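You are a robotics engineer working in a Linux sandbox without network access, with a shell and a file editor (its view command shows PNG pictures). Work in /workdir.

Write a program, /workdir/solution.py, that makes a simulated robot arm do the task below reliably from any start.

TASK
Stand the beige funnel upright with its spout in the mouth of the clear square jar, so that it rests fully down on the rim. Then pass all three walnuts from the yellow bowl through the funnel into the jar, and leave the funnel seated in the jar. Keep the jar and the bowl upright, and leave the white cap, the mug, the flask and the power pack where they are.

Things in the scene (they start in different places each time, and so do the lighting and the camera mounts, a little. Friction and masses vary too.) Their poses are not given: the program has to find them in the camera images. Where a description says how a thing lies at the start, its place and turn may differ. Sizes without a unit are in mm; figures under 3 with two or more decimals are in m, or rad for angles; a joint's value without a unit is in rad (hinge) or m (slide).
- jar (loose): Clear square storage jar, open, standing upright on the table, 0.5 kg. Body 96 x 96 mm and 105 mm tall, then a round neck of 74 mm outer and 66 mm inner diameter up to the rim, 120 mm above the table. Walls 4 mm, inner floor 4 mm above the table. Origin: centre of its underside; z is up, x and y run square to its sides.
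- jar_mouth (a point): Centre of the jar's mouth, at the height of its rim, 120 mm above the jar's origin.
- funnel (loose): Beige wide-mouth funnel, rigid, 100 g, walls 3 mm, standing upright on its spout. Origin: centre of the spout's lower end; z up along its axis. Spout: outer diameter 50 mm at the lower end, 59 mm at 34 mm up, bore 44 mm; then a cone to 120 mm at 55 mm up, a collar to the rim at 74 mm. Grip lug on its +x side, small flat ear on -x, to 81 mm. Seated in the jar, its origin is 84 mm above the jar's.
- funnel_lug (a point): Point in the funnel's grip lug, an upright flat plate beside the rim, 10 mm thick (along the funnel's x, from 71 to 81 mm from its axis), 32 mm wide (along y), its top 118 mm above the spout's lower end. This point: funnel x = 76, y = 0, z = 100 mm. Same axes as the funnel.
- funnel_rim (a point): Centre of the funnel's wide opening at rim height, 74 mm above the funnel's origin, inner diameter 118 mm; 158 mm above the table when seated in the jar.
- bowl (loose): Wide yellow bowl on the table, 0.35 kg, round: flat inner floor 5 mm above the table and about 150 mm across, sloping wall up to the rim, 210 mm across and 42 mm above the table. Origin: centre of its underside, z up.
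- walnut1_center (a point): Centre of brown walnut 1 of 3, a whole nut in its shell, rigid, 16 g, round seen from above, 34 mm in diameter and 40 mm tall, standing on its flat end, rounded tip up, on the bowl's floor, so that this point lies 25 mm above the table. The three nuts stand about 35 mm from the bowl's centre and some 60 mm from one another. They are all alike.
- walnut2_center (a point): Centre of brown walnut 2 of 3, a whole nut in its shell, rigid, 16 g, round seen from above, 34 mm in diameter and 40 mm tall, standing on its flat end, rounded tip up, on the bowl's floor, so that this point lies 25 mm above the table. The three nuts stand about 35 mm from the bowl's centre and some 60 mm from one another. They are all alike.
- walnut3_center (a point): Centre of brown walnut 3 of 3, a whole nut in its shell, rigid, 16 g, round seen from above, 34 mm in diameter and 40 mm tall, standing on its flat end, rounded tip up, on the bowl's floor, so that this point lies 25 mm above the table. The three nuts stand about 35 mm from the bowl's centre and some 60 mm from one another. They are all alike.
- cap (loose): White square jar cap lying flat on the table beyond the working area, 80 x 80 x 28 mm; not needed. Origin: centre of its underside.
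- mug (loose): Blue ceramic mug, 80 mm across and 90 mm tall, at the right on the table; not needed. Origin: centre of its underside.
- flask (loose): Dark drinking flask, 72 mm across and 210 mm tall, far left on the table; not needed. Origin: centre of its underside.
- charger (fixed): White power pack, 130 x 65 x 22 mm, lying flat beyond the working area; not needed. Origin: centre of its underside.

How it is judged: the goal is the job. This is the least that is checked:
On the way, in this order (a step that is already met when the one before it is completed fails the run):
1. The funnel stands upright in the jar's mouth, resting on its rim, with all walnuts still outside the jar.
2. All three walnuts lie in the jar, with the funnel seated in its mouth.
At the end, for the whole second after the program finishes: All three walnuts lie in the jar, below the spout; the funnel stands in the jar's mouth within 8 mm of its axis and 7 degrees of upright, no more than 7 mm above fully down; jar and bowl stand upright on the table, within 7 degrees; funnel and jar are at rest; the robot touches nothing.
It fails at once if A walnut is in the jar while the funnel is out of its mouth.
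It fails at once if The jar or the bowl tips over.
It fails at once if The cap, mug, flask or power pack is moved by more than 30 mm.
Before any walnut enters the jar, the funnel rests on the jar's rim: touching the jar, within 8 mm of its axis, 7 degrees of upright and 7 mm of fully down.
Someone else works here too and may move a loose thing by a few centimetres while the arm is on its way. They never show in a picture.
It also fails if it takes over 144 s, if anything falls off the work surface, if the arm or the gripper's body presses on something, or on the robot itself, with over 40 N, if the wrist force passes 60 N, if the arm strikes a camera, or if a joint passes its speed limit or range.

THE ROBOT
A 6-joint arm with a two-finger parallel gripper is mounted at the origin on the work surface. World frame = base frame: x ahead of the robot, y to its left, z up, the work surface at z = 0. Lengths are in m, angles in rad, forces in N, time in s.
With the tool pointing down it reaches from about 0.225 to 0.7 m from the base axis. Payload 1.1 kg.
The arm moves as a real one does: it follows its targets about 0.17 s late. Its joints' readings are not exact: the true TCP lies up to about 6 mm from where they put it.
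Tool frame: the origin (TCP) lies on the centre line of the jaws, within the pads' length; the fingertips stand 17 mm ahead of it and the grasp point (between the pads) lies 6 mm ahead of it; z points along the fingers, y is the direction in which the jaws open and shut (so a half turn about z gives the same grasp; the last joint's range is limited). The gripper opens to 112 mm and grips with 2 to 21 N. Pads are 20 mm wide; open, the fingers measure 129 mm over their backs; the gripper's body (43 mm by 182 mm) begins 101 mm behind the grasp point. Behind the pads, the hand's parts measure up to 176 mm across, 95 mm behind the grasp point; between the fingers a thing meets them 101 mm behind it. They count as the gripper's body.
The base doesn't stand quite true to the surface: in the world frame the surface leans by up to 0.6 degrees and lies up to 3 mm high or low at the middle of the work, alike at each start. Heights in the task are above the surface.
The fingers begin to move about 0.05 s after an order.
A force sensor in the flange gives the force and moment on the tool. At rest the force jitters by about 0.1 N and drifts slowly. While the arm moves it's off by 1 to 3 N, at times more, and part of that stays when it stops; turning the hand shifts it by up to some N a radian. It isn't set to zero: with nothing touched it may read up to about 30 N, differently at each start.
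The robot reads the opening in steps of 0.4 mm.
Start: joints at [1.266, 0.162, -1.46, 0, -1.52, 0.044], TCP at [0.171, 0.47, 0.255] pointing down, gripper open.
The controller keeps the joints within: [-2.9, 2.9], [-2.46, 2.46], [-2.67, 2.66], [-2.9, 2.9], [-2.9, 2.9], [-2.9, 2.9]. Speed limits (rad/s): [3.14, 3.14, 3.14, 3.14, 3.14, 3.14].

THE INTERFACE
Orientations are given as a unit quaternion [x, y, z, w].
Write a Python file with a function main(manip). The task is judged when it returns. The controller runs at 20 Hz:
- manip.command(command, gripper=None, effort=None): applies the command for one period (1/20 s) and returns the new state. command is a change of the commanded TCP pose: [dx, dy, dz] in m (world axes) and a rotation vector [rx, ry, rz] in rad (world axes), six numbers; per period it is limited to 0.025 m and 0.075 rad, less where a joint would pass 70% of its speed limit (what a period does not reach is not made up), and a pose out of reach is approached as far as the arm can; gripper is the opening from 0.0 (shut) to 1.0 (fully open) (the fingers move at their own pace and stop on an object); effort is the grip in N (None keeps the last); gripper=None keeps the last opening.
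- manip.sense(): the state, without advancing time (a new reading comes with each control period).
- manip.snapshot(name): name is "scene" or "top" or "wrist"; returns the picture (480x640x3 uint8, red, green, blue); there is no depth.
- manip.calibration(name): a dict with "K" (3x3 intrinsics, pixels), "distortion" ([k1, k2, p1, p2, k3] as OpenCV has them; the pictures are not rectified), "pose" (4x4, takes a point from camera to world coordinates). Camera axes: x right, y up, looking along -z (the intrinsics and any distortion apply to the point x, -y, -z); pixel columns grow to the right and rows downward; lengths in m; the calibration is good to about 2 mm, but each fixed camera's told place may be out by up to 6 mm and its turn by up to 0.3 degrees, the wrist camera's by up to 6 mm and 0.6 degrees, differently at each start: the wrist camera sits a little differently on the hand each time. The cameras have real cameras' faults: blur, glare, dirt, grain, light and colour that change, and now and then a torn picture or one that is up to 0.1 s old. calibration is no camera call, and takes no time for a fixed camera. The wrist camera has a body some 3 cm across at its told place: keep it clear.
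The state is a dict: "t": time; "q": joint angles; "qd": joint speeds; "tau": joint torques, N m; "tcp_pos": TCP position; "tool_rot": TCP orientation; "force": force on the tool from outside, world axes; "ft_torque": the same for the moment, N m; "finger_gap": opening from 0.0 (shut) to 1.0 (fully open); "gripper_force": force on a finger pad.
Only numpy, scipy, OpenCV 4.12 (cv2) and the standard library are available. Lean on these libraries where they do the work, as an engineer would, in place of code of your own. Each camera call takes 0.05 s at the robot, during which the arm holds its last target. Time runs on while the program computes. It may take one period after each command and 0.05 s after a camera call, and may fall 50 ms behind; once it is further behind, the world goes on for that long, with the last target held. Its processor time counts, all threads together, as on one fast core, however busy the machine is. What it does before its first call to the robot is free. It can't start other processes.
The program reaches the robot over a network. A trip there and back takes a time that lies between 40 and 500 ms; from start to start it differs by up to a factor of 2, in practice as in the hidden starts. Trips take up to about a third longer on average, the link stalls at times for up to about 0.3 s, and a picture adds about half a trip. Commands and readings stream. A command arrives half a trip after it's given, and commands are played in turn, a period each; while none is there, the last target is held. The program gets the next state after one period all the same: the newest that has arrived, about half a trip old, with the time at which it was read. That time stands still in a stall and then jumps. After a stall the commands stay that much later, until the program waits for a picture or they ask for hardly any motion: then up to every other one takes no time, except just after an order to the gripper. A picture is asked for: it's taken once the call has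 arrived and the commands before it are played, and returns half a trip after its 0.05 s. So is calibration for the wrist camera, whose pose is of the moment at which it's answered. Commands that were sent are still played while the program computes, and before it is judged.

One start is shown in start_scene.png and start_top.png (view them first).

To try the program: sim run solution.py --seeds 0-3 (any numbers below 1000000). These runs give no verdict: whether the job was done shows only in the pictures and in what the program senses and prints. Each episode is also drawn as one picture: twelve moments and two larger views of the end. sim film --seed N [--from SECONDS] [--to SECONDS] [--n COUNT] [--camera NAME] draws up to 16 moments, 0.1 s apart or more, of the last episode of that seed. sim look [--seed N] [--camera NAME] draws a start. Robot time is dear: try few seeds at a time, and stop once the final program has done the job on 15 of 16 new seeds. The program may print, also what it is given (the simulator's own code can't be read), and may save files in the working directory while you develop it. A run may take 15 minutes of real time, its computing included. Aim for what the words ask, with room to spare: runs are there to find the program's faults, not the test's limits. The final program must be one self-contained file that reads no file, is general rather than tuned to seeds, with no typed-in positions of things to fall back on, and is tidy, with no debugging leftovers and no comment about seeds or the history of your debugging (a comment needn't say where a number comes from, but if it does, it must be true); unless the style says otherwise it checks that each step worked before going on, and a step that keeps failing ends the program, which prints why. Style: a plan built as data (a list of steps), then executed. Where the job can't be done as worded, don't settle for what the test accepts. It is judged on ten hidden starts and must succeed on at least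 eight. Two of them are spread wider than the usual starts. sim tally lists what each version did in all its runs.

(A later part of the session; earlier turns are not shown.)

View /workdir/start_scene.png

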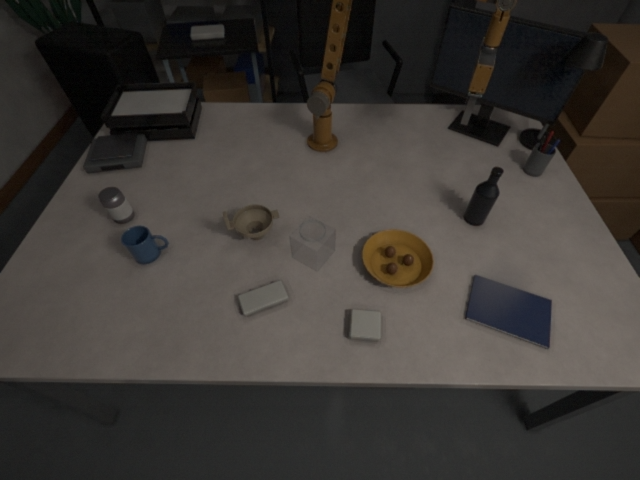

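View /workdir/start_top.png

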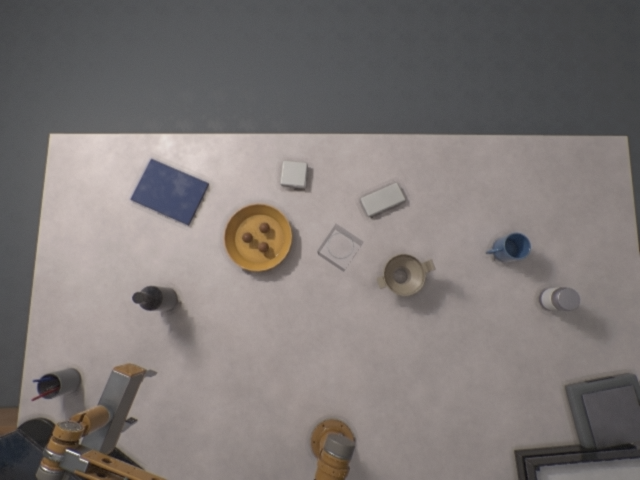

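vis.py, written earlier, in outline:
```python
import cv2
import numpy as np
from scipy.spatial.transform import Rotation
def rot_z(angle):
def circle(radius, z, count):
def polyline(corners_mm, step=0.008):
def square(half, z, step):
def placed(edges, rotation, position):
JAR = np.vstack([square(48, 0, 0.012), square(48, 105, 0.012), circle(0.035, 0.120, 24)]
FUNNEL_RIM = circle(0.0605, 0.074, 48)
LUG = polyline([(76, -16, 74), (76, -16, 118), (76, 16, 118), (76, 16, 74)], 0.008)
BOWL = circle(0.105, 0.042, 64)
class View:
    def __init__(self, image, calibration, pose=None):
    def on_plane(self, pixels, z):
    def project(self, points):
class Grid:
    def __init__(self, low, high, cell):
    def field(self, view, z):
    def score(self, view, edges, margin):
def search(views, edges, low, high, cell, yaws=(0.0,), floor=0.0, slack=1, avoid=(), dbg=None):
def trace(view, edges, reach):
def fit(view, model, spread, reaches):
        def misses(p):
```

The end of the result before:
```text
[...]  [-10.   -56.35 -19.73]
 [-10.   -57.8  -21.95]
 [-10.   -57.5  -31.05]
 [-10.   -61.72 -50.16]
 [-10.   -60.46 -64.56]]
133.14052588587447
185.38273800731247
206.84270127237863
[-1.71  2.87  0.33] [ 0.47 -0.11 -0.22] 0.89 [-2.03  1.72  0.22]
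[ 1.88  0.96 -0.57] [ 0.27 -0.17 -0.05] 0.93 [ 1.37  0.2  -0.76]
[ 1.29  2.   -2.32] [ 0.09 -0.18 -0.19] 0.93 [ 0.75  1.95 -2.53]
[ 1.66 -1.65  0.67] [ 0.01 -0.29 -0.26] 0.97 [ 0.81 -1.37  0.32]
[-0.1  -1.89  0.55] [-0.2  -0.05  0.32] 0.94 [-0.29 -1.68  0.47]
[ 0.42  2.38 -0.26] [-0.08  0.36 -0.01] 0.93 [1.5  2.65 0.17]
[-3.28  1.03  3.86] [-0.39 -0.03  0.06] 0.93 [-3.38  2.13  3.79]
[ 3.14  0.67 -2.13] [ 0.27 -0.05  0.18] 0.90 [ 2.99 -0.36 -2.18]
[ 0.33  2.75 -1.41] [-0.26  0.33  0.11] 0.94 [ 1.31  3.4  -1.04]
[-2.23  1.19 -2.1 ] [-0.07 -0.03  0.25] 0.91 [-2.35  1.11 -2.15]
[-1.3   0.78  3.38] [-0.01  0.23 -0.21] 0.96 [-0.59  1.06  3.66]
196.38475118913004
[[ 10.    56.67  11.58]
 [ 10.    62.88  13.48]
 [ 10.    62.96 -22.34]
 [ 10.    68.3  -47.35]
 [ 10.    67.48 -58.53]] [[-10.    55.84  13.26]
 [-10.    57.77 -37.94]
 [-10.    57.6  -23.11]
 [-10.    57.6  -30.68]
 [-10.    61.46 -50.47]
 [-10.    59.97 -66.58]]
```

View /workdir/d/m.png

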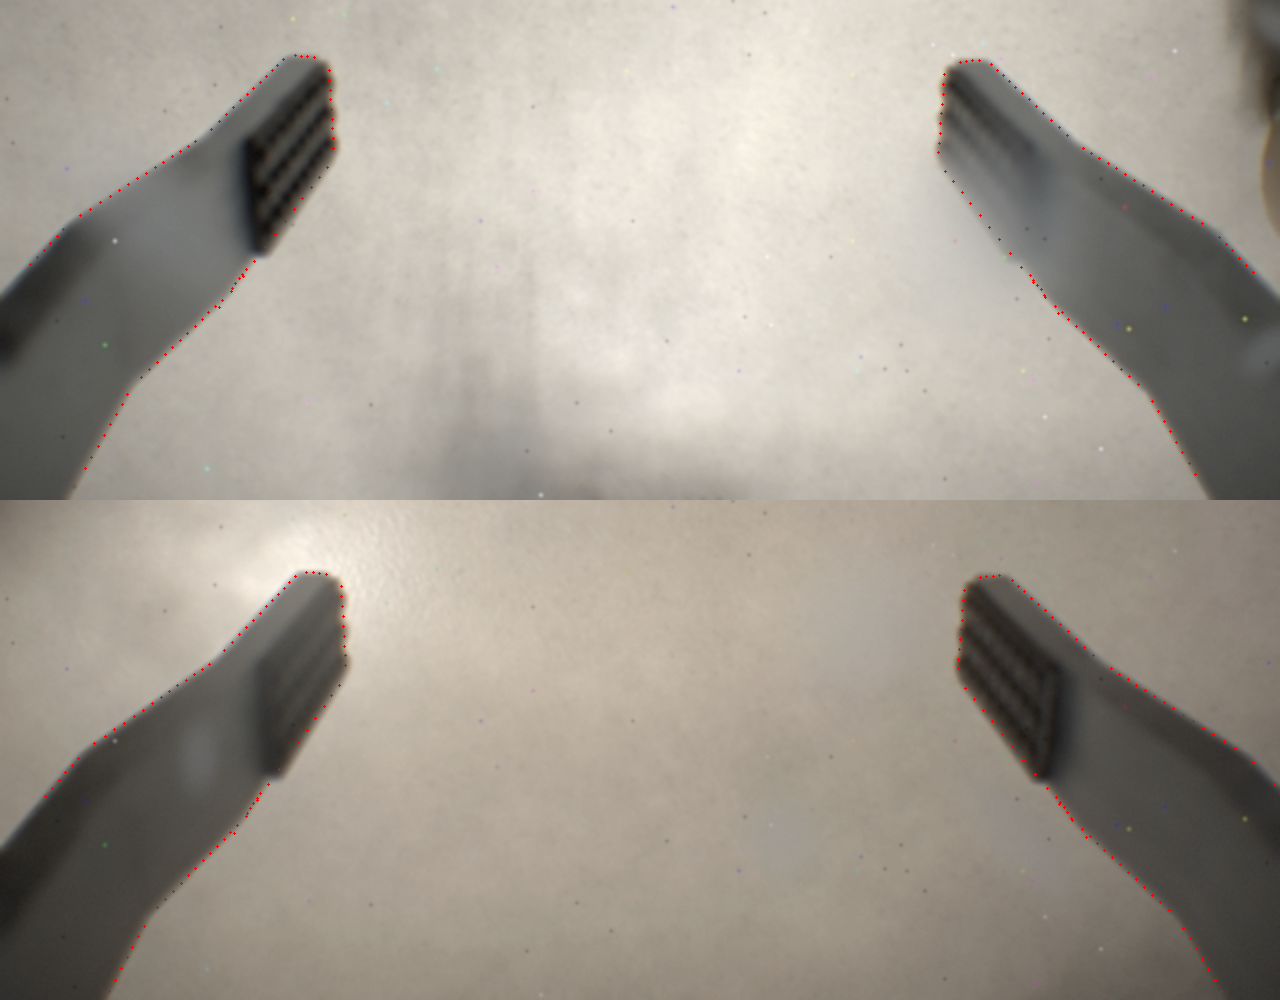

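```bash
cd /workdir; cat > rec.py <<'E'

import pickle as _pk, traceback as _tb
_main = main
class _Rec:
    def __init__(s, m): s.m=m; s.states=[]; s.pics=[]; s.cal={}; s.cmds=[]
    def command(s,c,gripper=None,effort=None):
        r=s.m.command(c,gripper=gripper,effort=effort); s.states.append(r); s.cmds.append((np.array(c),gripper)); return r
    def sense(s): return s.m.sense()
    def snapshot(s,n):
        im=s.m.snapshot(n); s.pics.append((n,im,s.m.sense())); return im
    def calibration(s,n):
        c=s.m.calibration(n); s.cal[n]=(c,s.m.sense()); return c
def main(m):
    r=_Rec(m)
    try: _main(r)
    except Exception: print(_tb.format_exc())
    _pk.dump(dict(states=r.states,pics=r.pics,cal=r.cal,cmds=r.cmds,log=globals().get('DEV')),open('d/r_tmp.pkl','wb'))
E
cat > exp1.py <<'E'

class Arm:
    def __init__(self, manip):
        self.manip = manip
        self.state = manip.sense()
        self.pose = self.sensed()
    def sensed(self):
        s=self.state
        x=Rotation.from_quat(s["tool_rot"]).apply([1,0,0]); y=np.arctan2(x[1],x[0]); n=s['q'][0]-s['q'][5]
        return np.r_[s["tcp_pos"], n+(y-n+np.pi)%(2*np.pi)-np.pi]
    def hold(self,n,g=None):
        for _ in range(n): self.state=self.manip.command(np.zeros(6),g)
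    def go(self,goal,v=0.3):
        goal=np.array(goal,float);d=goal-self.pose
        n=int(max(np.linalg.norm(d[:3])/v*1.5,abs(d[3])/1.3*1.5,0.4)*20)+1
        s=np.linspace(0,1,n+1);s=s*s*(3-2*s)
        for k in np.diff(s): self.state=self.manip.command(np.r_[d[:3]*k,0,0,d[3]*k])
        self.pose=goal
    def shot(self):
        self.hold(10); self.manip.snapshot('wrist'); self.state=self.manip.sense()
        print('%.1f'%self.state['t'],self.pose.round(4),((self.sensed()-self.pose)*1000).round(1),np.degrees(Rotation.from_quat(self.state['tool_rot']).apply([0,0,1])[:2]).round(2),self.state['q'].round(2),self.state['force'].round(1))
def main(m):
    V=[View(m.snapshot(n),m.calibration(n)) for n in('top','scene')]
    m.calibration('wrist');m.snapshot('wrist')
    lo,hi=(0.15,-0.55),(0.75,0.55)
    b=search(V,BOWL,lo,hi,.003,slack=3)
    f=search(V,FUNNEL_RIM,lo,hi,.003,slack=3,avoid=[(b[0],.14)])
    j=search(V,JAR,lo,hi,.003,np.radians(np.arange(0,90,7.5)),slack=3,avoid=[(b[0],.14),(f[0],.1)])
    l=search(V,np.vstack([FUNNEL_RIM[::2],LUG]),f[0][:2]-.012,f[0][:2]+.012,.002,np.radians(np.arange(0,360,5)),slack=1)
    print(b,j,l)
    a=Arm(m)
    a.go(a.pose+[0,0,.05,0])
    p=l[0]+rot_z(l[1])@[.076,0,0]; az=np.arctan2(p[1],p[0])
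    yaw=az+(l[1]+np.pi/2-az+np.pi/2)%np.pi-np.pi/2
    a.hold(1,.5)
    a.go([p[0],p[1],.28,yaw]);a.shot()
    a.go([p[0],p[1],.17,yaw]);a.shot()
    a.go([p[0],p[1],.28,yaw])
    p=j[0];yaw=np.arctan2(p[1],p[0]);a.hold(1,.1)
    q=p+rot_z(yaw)@[-.02,.07,0]
    a.go([q[0],q[1],.26,yaw]);a.shot()
    q=p+rot_z(yaw)@[0,-.076,0]
    a.go([q[0],q[1],.26,yaw]);a.shot()
    p=b[0];yaw=np.arctan2(p[1],p[0]);a.hold(1,.5)
    a.go([p[0],p[1],.26,yaw]);a.shot()
    a.go([p[0],p[1],.11,yaw]);a.shot()
    a.go([p[0],p[1],.3,yaw])
    a.go([.7,0,.3,0]);a.shot()
    a.go([.7,0,.22,0]);a.shot()
E
cat vis.py exp1.py rec.py > dev.py
for s in 8 12; do sim run dev.py --seeds $s; mv d/r_tmp.pkl d/e_$s.pkl; done
cat > show.py <<'E'
import pickle,cv2,numpy as np,sys
ims=[]
for f in sys.argv[1:]:
    o=pickle.load(open(f,'rb')); ims+=[p[1][...,::-1] for p in o['pics'] if p[0]=='wrist'][1:7]
cv2.imwrite('d/m.png',np.vstack([np.hstack(ims[i:i+3]) for i in range(0,len(ims),3)]))
E
python3 show.py d/e_8.pkl d/e_12.pkl
```

View /workdir/d/m.png

```text
seed 8: ran (26.33 s, 0.5 s of it while the program computed)
  peaks (forces smoothed over 0.04 s; joint_speed as a share of its limit): {'wrist_N': 1.64, 'joint_speed': 0.41}; upsets: ['funnel was moved 16 mm at 8.5 s']
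  printed:
    (array([ 0.501, -0.292,  0.   ]), 0.0, 0.9477211236953735) (array([0.477, 0.014, 0.   ]), np.float64(0.5235987755982988), 0.5677469968795776) (array([0.425, 0.284, 0.   ]), np.float64(0.8726646259971648), 0.5263479948043823)
    7.3 [ 0.4739  0.3422  0.28   -0.6981] [0.2 1.3 3.  1.7] [0.01 0.  ] [ 0.66  0.39 -1.11 -0.   -1.64  1.36] [ 0.2 11.2  3.1]
    9.2 [ 0.4739  0.3422  0.17   -0.6981] [0.1 1.4 3.1 2.3] [-0.01  0.01] [ 0.66  0.41 -1.34  0.   -1.39  1.36] [ 0.5 11.1  4.1]
    12.5 [0.455  0.0834 0.26   0.0293] [-0.   1.5  3.1  3.9] [-0.02 -0.01] [ 0.23  0.06 -1.55 -0.   -1.53  0.2 ] [-2.6  7.4  4.2]
    14.5 [ 0.4792 -0.062   0.26    0.0293] [0.1 1.4 3.  2.1] [ 0. -0.] [-0.08  0.12 -1.49 -0.   -1.53 -0.11] [-2.3  7.8  3.7]
    17.0 [ 0.501  -0.292   0.26   -0.5277] [0.2 2.3 3.1 3.7] [-0.06  0.03] [-0.49  0.37 -1.18 -0.   -1.59  0.04] [-1.1 10.1  3.4]
    19.0 [ 0.501  -0.292   0.11   -0.5277] [0.1 1.3 3.2 2.3] [ 0.01 -0.01] [-0.49  0.43 -1.45 -0.   -1.26  0.04] [-1.4 10.3  3.9]
    23.0 [0.7 0.  0.3 0. ] [-0.1  2.6  3.2  4. ] [-0.02  0.02] [ 0.03  0.85 -0.37  0.   -1.92  0.03] [-3.3  7.2  4.5]
    24.7 [0.7  0.   0.22 0.  ] [-0.6  1.2  3.3  2.2] [-0.13 -0.01] [ 0.03  0.76 -0.71 -0.   -1.68  0.03] [-2.8  7.   3.8]
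seed 8 drawn, picture: /workdir/pics/film_13_8.png
1 run
seed 12: ran (26.46 s, 0.36 s of it while the program computed)
  peaks (forces smoothed over 0.04 s; joint_speed as a share of its limit): {'wrist_N': 1.22, 'joint_speed': 0.49}
  printed:
    (array([0.567, 0.035, 0.   ]), 0.0, 0.9579278230667114) (array([0.615, 0.251, 0.   ]), np.float64(0.7853981633974483), 0.49676841497421265) (array([ 0.571, -0.241,  0.   ]), np.float64(4.625122517784973), 0.5823215246200562)
    8.3 [ 0.5644 -0.3167  0.28   -0.0873] [0.3 2.  3.  3.6] [-0.02 -0.02] [-0.47  0.59 -0.84 -0.   -1.72 -0.39] [ 2.2  7.7 -1.4]
    10.0 [ 0.5644 -0.3167  0.17   -0.0873] [0.  1.3 3.4 2.2] [ 0.01 -0.  ] [-0.48  0.58 -1.1  -0.   -1.46 -0.39] [ 2.3  8.4 -1.2]
    14.9 [0.57   0.3083 0.26   0.3875] [0.1 1.3 3.  2.1] [-0.  0.] [ 0.53  0.59 -0.88  0.   -1.67  0.14] [ 2.   6.6 -1.2]
    16.8 [0.6437 0.1806 0.26   0.3875] [0.  1.5 3.  2.8] [-0. -0.] [ 0.31  0.66 -0.77 -0.   -1.71 -0.08] [ 2.3  7.2 -1.3]
    18.7 [0.567  0.035  0.26   0.0617] [-0.   1.8  2.9  2.1] [-0.04  0.01] [ 0.1   0.34 -1.22  0.   -1.58  0.04] [ 2.7  7.4 -0.9]
    20.7 [0.567  0.035  0.11   0.0617] [0.2 1.4 3.1 2.4] [ 0.01 -0.  ] [ 0.1   0.41 -1.48 -0.   -1.25  0.04] [ 2.4  8.5 -1.5]
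    23.4 [0.7 0.  0.3 0. ] [-0.2  1.6  3.3  3.1] [-0.01 -0.01] [ 0.03  0.85 -0.37 -0.   -1.92  0.03] [ 2.2  7.7 -1.5]
    25.0 [0.7  0.   0.22 0.  ] [-0.7  2.1  3.2  3.4] [-0.14 -0.01] [ 0.03  0.76 -0.71 -0.   -1.68  0.03] [ 2.8  8.  -2.1]
seed 12 drawn, picture: /workdir/pics/film_14_12.png
1 run
```

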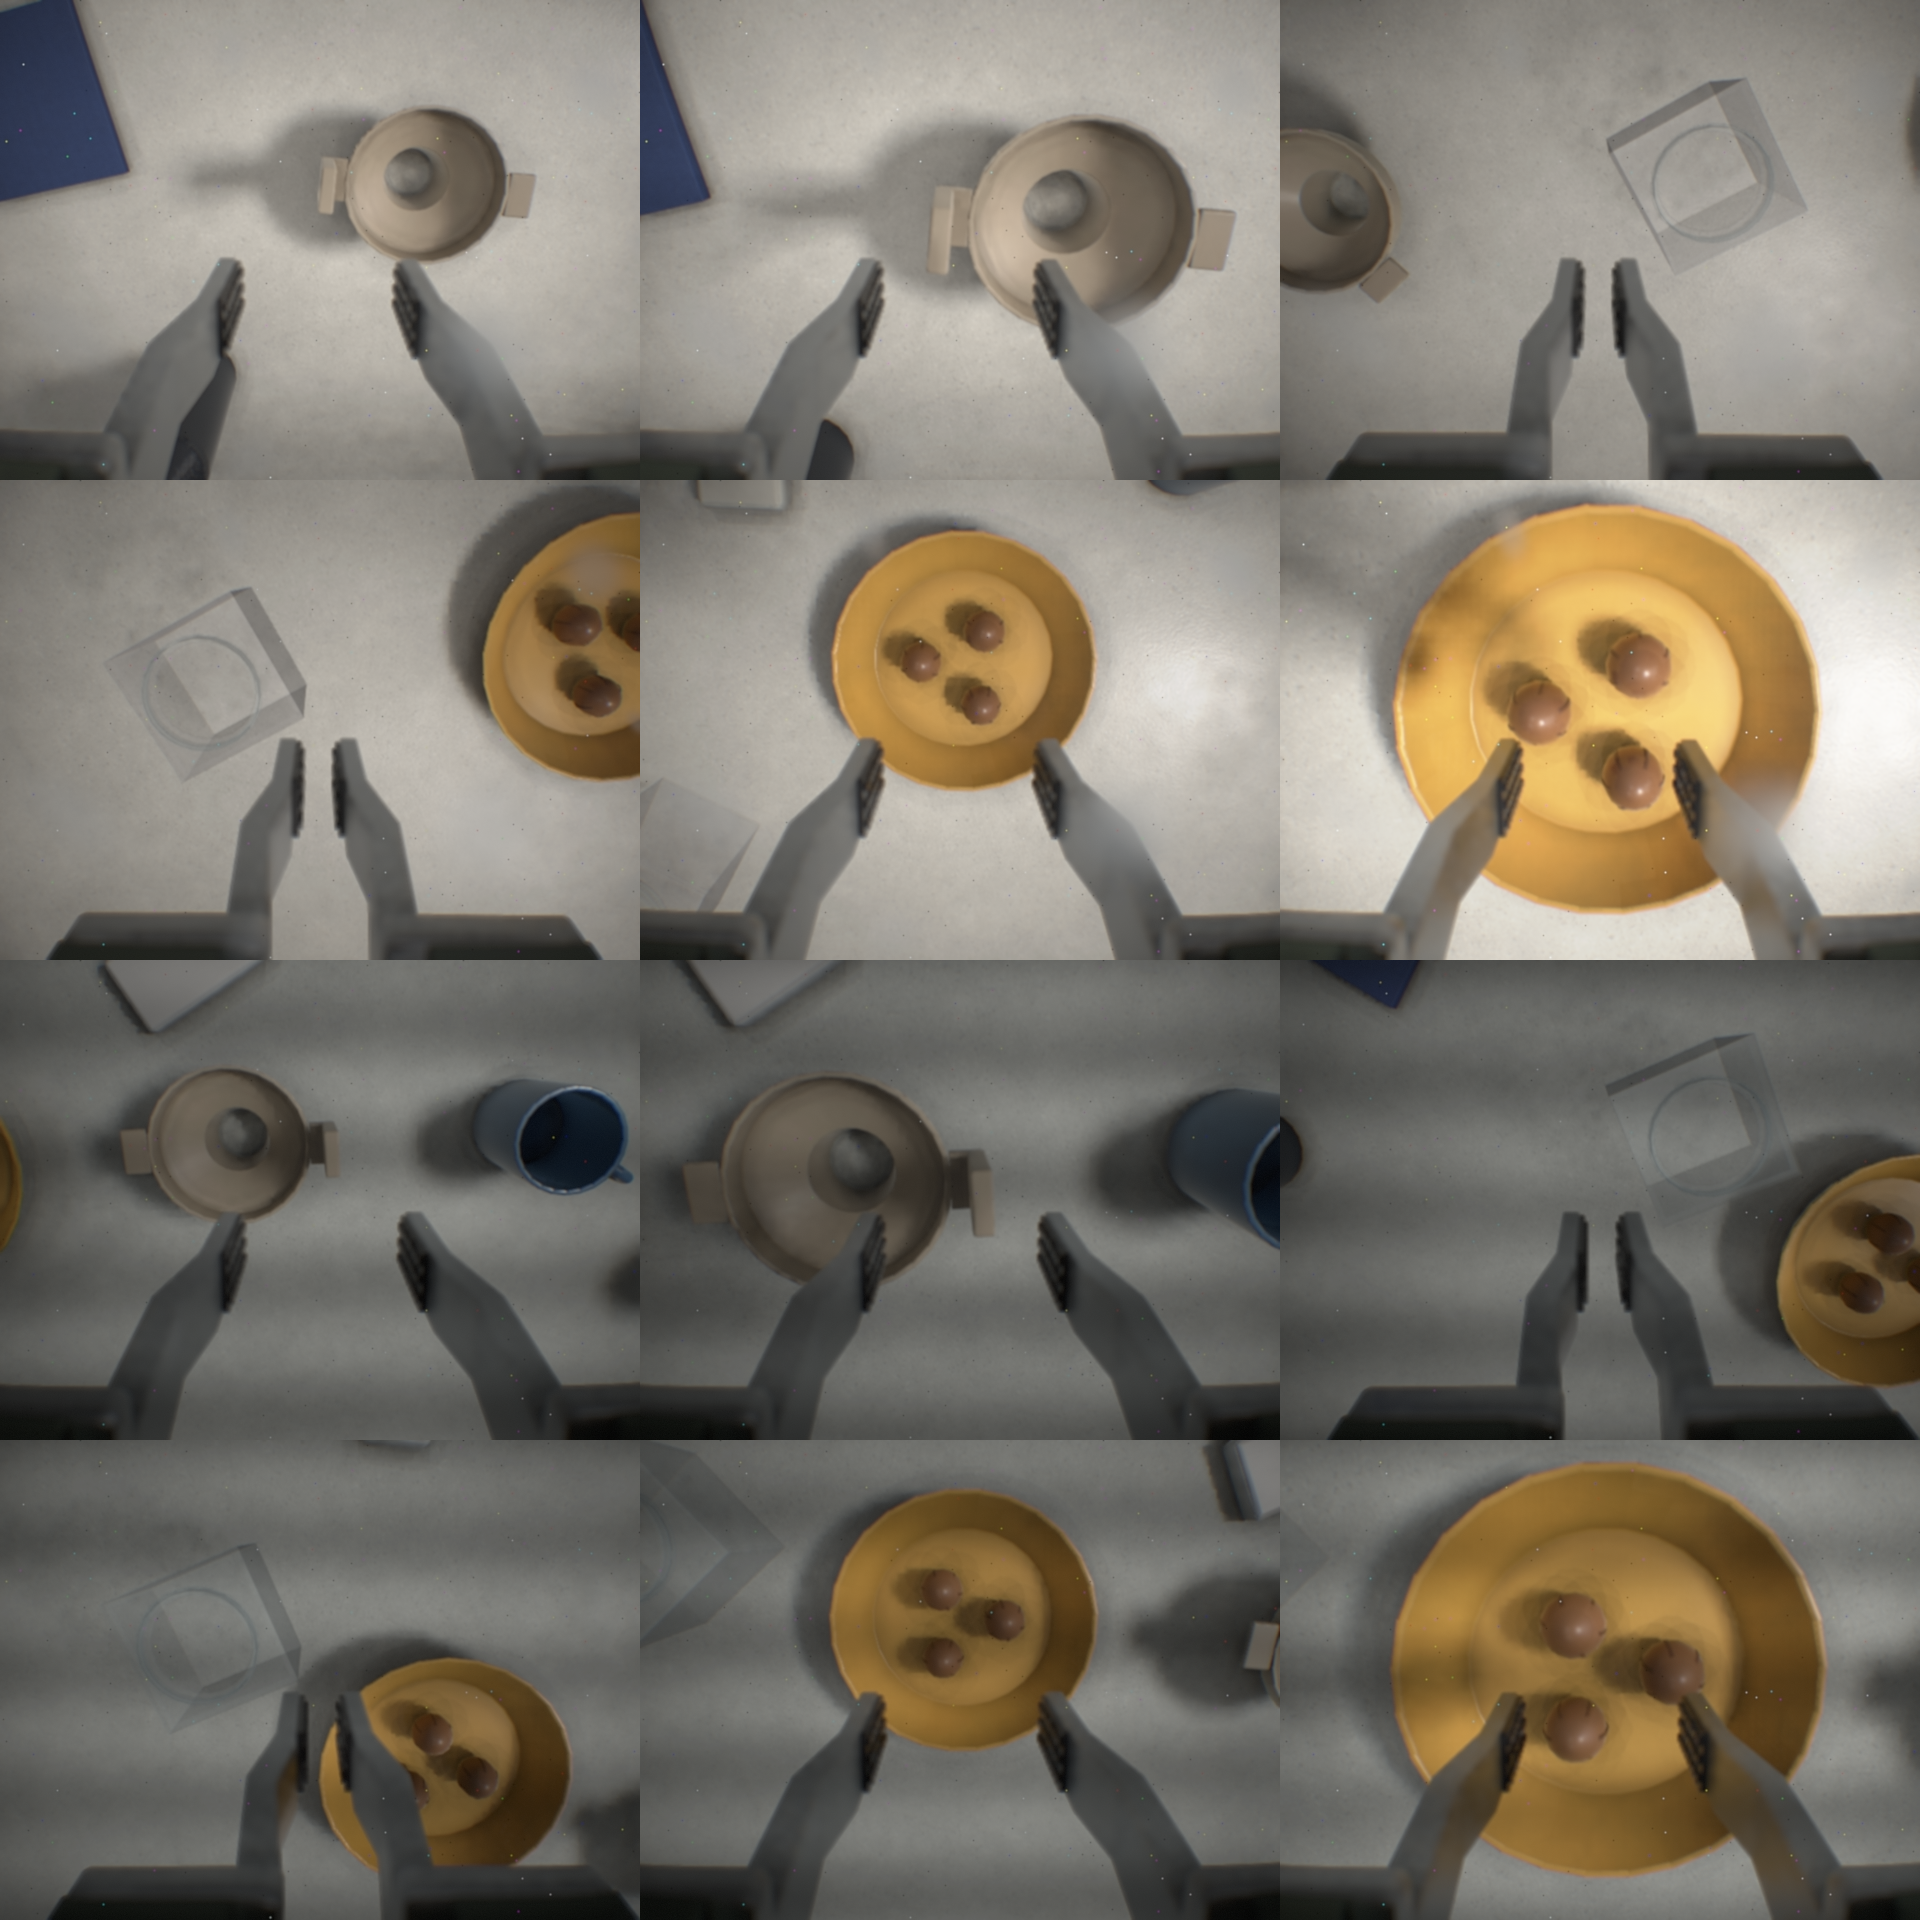

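```bash
cd /workdir; cat >> vis.py <<'E'


FINGER_FRONT = [(10, 57, 13.5), (10, 62.9, 13.5), (10, 63, -22.3), (10, 68.3, -47.4), (10, 67.5, -58.5)]
FINGER_BACK = [(9, 55.8, 13.3), (-10, 55.8, 13.3), (-10, 57.6, -30.7), (-10, 61.5, -50.5), (-10, 60, -66.6)]
FINGERS = np.vstack([polyline(np.multiply(line, (1, side, 1)), 0.002) for line in (FINGER_FRONT, FINGER_BACK) for side in (1, -1)])
def frame(rotation, position):
    T=np.eye(4);T[:3,:3]=rotation;T[:3,3]=position;return T
def tool_frame(s): return frame(Rotation.from_quat(s['tool_rot']).as_matrix(),s['tcp_pos'])
def calib(image,c,s):
    X=np.linalg.inv(tool_frame(s))@c['pose']
    v=View(image,c,X)
    def err(p):
        R=Rotation.from_rotvec(p[3:]).as_matrix();o=X[:3,3];return frame(R,o-R@o+p[:3])
    p,q=fit(v,lambda p:placed(FINGERS,err(p)[:3,:3],err(p)[:3,3]),[.003]*3+[.004]*3,(20,14,8,4,3))
    return np.linalg.inv(err(p))@X,p,q
E
cat > t2.py <<'E'
from vis import *
import pickle,time
from scipy.optimize import least_squares
np.set_printoptions(precision=4,suppress=True,linewidth=160)
FUN=np.vstack([circle(.062,.074,60),circle(.022,0,20),circle(.0265,.034,20),polyline([(71,-16,118),(81,-16,118),(81,16,118),(71,16,118),(71,-16,118)],.003),polyline([(-63,-14,74),(-81,-14,74),(-81,14,74),(-63,14,74)],.003)])
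J=np.vstack([square(48, 0, 0.006), square(48, 105, 0.006), circle(0.035, 0.120, 48)]+ [polyline([(x, y, 0), (x, y, 105)], 0.015) for x in (-48, 48) for y in (-48, 48)])
init={8:[(FUN,(.425,.284))]*2+[(J,(.477,.014))]*2+[(BOWL,(.501,-.292))]*2,12:[(FUN,(.571,-.241))]*2+[(J,(.615,.251))]*2+[(BOWL,(.567,.035))]*2}
out=[];Q=[];P=[]
for s in (8,12):
    o=pickle.load(open(f'd/e_{s}.pkl','rb'));W=[p for p in o['pics'] if p[0]=='wrist'];c,cs=o['cal']['wrist']
    Q+=[x['q'] for x in o['states']];P+=[x['tcp_pos'] for x in o['states']]
    X,p,q=calib(W[0][1],c,cs);print(p,q)
    for (n,im,st),(e,xy) in zip(W[1:],init[s]):
        t=time.process_time()
        v=View(im,c,tool_frame(st)@X)
        yaws=np.radians(np.arange(0,360,5)) if e is FUN else np.radians(np.arange(0,90,5)) if e is J else (0,)
        pos,yaw,sc=search([v],e,np.subtract(xy,.05),np.add(xy,.05),.002,yaws)
        t1=time.process_time()
        m=lambda p:placed(e,rot_z(yaw+p[3]),pos+p[:3])
        p,q=fit(v,m,(.003,.003,.005,.05),(8,5,3))
        print(pos,'%.2f'%sc,pos+p[:3],'%.1f %.2f'%(np.degrees(yaw+p[3]),q),'%.2f %.2f'%(t1-t,time.process_time()-t1))
        im=cv2.resize(cv2.normalize(im[...,::-1],None,0,255,cv2.NORM_MINMAX),None,fx=2,fy=2,interpolation=cv2.INTER_CUBIC)
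        U=v.project(m(p)[:,:3])*2+.5
        for u in U:cv2.circle(im,(round(u[0]),round(u[1])),1,(0,0,255),-1)
        out.append(cv2.getRectSubPix(im,(640,500),tuple((U.max(0)+U.min(0))/2)))
cv2.imwrite('d/m.png',np.vstack([np.hstack(out[i:i+3]) for i in (1,7)]))
Q=np.array(Q);P=np.array(P)
def fk(x,Q):
    a=Q[:,1];b=Q[:,1]-Q[:,2]
    r=x[0]+x[1]*np.sin(a)+x[2]*np.cos(a)+x[3]*np.sin(b)+x[4]*np.cos(b)
    z=x[5]+x[1]*np.cos(a)-x[2]*np.sin(a)+x[3]*np.cos(b)-x[4]*np.sin(b)
    return np.c_[r*np.cos(Q[:,0])-x[6]*np.sin(Q[:,0]),r*np.sin(Q[:,0])+x[6]*np.cos(Q[:,0]),z]
r=least_squares(lambda x:(fk(x,Q)-P).ravel(),np.zeros(7));print(r.x,np.abs(r.fun).max())
E
OMP_NUM_THREADS=1 python3 t2.py
```

View /workdir/d/m.png

```text
[-0.0001 -0.0019  0.0005 -0.0036 -0.0011  0.0054] 0.879741907119751
[0.419 0.282 0.   ] 0.64 [ 0.4156  0.2823 -0.0115] 44.2 0.61 0.16 0.02
[0.429 0.294 0.   ] 0.54 [ 0.4267  0.2945 -0.0064] 45.7 0.53 0.17 0.02
[0.469 0.012 0.   ] 0.74 [ 0.4686  0.0119 -0.0017] 31.0 0.79 0.09 0.02
[0.469 0.012 0.   ] 0.68 [ 0.4681  0.0123 -0.0022] 31.0 0.77 0.09 0.02
[ 0.493 -0.29   0.   ] 0.79 [ 0.4919 -0.2901 -0.0122] 0.0 0.89 0.02 0.02
[ 0.499 -0.29   0.   ] 0.64 [ 0.4993 -0.2899 -0.0018] -0.0 0.35 0.01 0.02
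[ 0.0032  0.0006 -0.0022  0.0046 -0.0014  0.0031] 0.868721604347229
[ 0.565 -0.249  0.   ] 0.50 [ 0.5619 -0.2489 -0.0089] 269.1 0.60 0.17 0.02
[ 0.563 -0.249  0.   ] 0.39 [ 0.5615 -0.2487 -0.0062] 275.7 0.37 0.17 0.02
[0.609 0.249 0.   ] 0.45 [ 0.609   0.2488 -0.0018] 45.4 0.71 0.09 0.02
[0.609 0.249 0.   ] 0.43 [ 0.6092  0.2488 -0.002 ] 45.6 0.73 0.09 0.02
[0.559 0.031 0.   ] 0.75 [ 0.5569  0.0313 -0.0115] 0.0 0.86 0.01 0.01
[0.559 0.031 0.   ] 0.53 [ 0.5572  0.0316 -0.0071] -0.0 0.71 0.01 0.02
[-0.0004  0.3834  0.0001  0.4385  0.0015 -0.0992 -0.0219] 0.0027740640367623914
```

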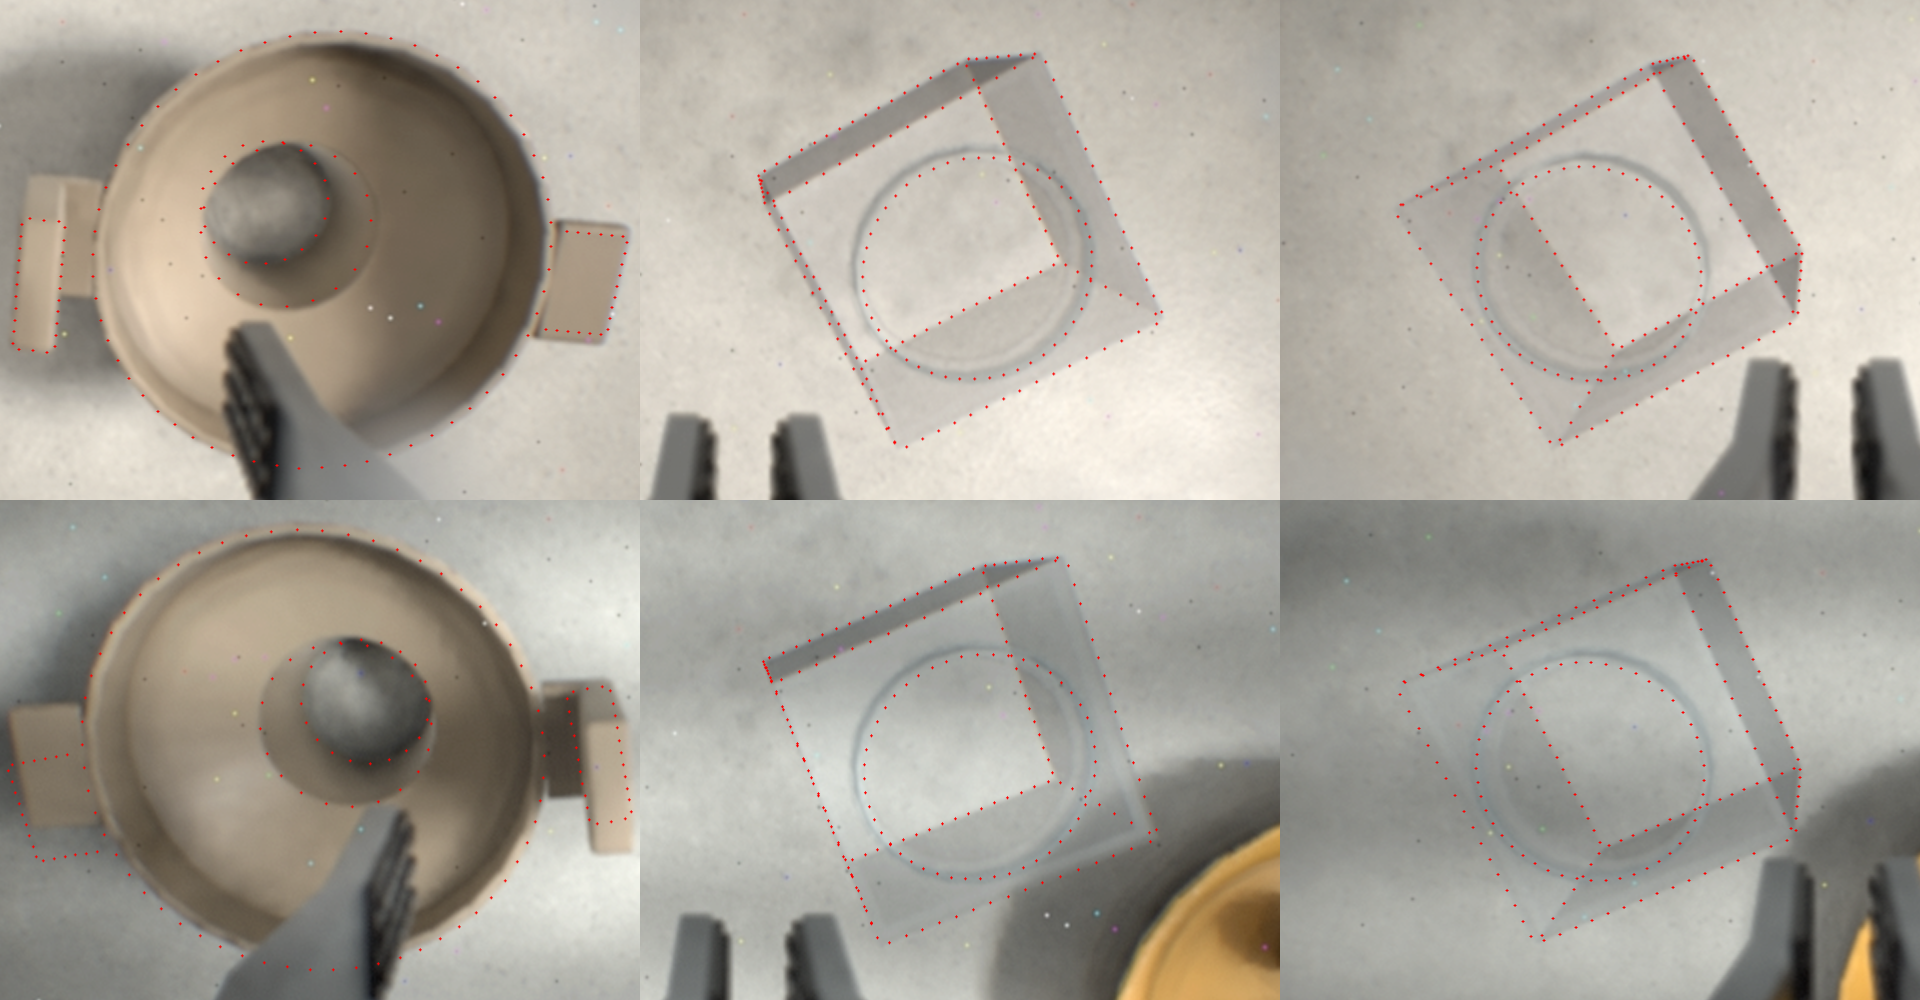

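```bash
cd /workdir; cat > t3.py <<'E'
from vis import *
import pickle,time
np.set_printoptions(precision=4,suppress=True,linewidth=160)
cen={8:[(.4178,.2823,44.2),(.4280,.2945,45.7)],12:[(.5635,-.249,269),(.5625,-.2487,269)]}
out=[]
for s in (8,12):
    o=pickle.load(open(f'd/e_{s}.pkl','rb'));W=[p for p in o['pics'] if p[0]=='wrist'];c,cs=o['cal']['wrist']
    if s==8:
        for x in o['states']:
            if 7.3<x['t']<9.3: print('%.2f:%.3f'%(x['t'],x['tcp_pos'][2]),end=' ')
        print()
    X,p,q=calib(W[0][1],c,cs)
    for k in (1,2,5,6):
        n,im,st=W[k];v=View(im,c,tool_frame(st)@X)
        v.smooth=v.smooth-v.smooth.mean(2,keepdims=True);v.noise=2 * np.median(np.linalg.norm(v.smooth[::4, 2::4] - v.smooth[::4, :-2:4], axis=2)) + 0.004
        if k<3: c0=np.r_[cen[s][k-1][:2],-.002];r,z=.061,.074
        else: c0=np.r_[{8:(.494,-.29),12:(.559,.031)}[s],-.002];r,z=.104,.042
        p,q=fit(v,lambda p:placed(circle(r+p[2],z,100),np.eye(3),c0+[p[0],p[1],0]),(.003,.003,.003),(10,6,3))
        print(s,k,c0[:2]+p[:2],r+p[2],q)
        if k==2:
          for z in (.074,.118):
            g=np.arange(-.09,.09,.0003);A,B=np.meshgrid(g,g[150:-150]*-1)
            P=np.dstack([A,B,A*0+z])@rot_z(np.radians(cen[s][1][2])).T+c0+[p[0],p[1],0]
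            f=cv2.remap(im[...,::-1],v.project(P).astype(np.float32),None,cv2.INTER_CUBIC)
            f=cv2.normalize(f,None,0,255,cv2.NORM_MINMAX)
            for a in range(-80,81,10):
                for b in(-16,0,16): cv2.circle(f,(int(300+a/.3),int(150+b/.3)),1,(0,0,255),-1)
            out.append(f)
    im=cv2.GaussianBlur(W[6][1].astype(np.float32),(0,0),1);h=(im[...,1]-im[...,2])/np.maximum(im[...,0]-im[...,2],8)
    out.append(cv2.cvtColor(np.clip(h*255,0,255).astype(np.uint8)[80:380,20:620],cv2.COLOR_GRAY2BGR))
cv2.imwrite('d/m.png',np.vstack([np.hstack(out[:3]),np.hstack(out[3:])]))
E
OMP_NUM_THREADS=1 python3 t3.py
```

View /workdir/d/m.png

```text
7.34:0.283 7.39:0.283 7.46:0.283 7.51:0.283 7.56:0.283 7.60:0.283 7.65:0.283 7.70:0.283 7.75:0.283 7.80:0.283 7.85:0.283 7.91:0.283 7.96:0.282 8.01:0.277 8.06:0.269 8.11:0.260 8.15:0.251 8.19:0.241 8.24:0.231 8.29:0.220 8.34:0.209 8.39:0.199 9.20:0.173 9.25:0.173 
8 1 [0.421  0.2828] 0.059844487093513955 0.7994529008865356
8 2 [0.43   0.2957] 0.05984891953759701 0.6607560515403748
8 5 [ 0.4929 -0.2913] 0.10328758750851673 0.9490588307380676
8 6 [ 0.4936 -0.2918] 0.10254765962202853 0.8709561824798584
12 1 [ 0.5649 -0.2494] 0.06164439275627611 0.8338483572006226
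12 2 [ 0.5645 -0.2509] 0.06106430058078611 0.7948545813560486
12 5 [0.559  0.0308] 0.10339389446048737 0.889112114906311
12 6 [0.5589 0.0314] 0.10304268884981056 0.8551723957061768
```

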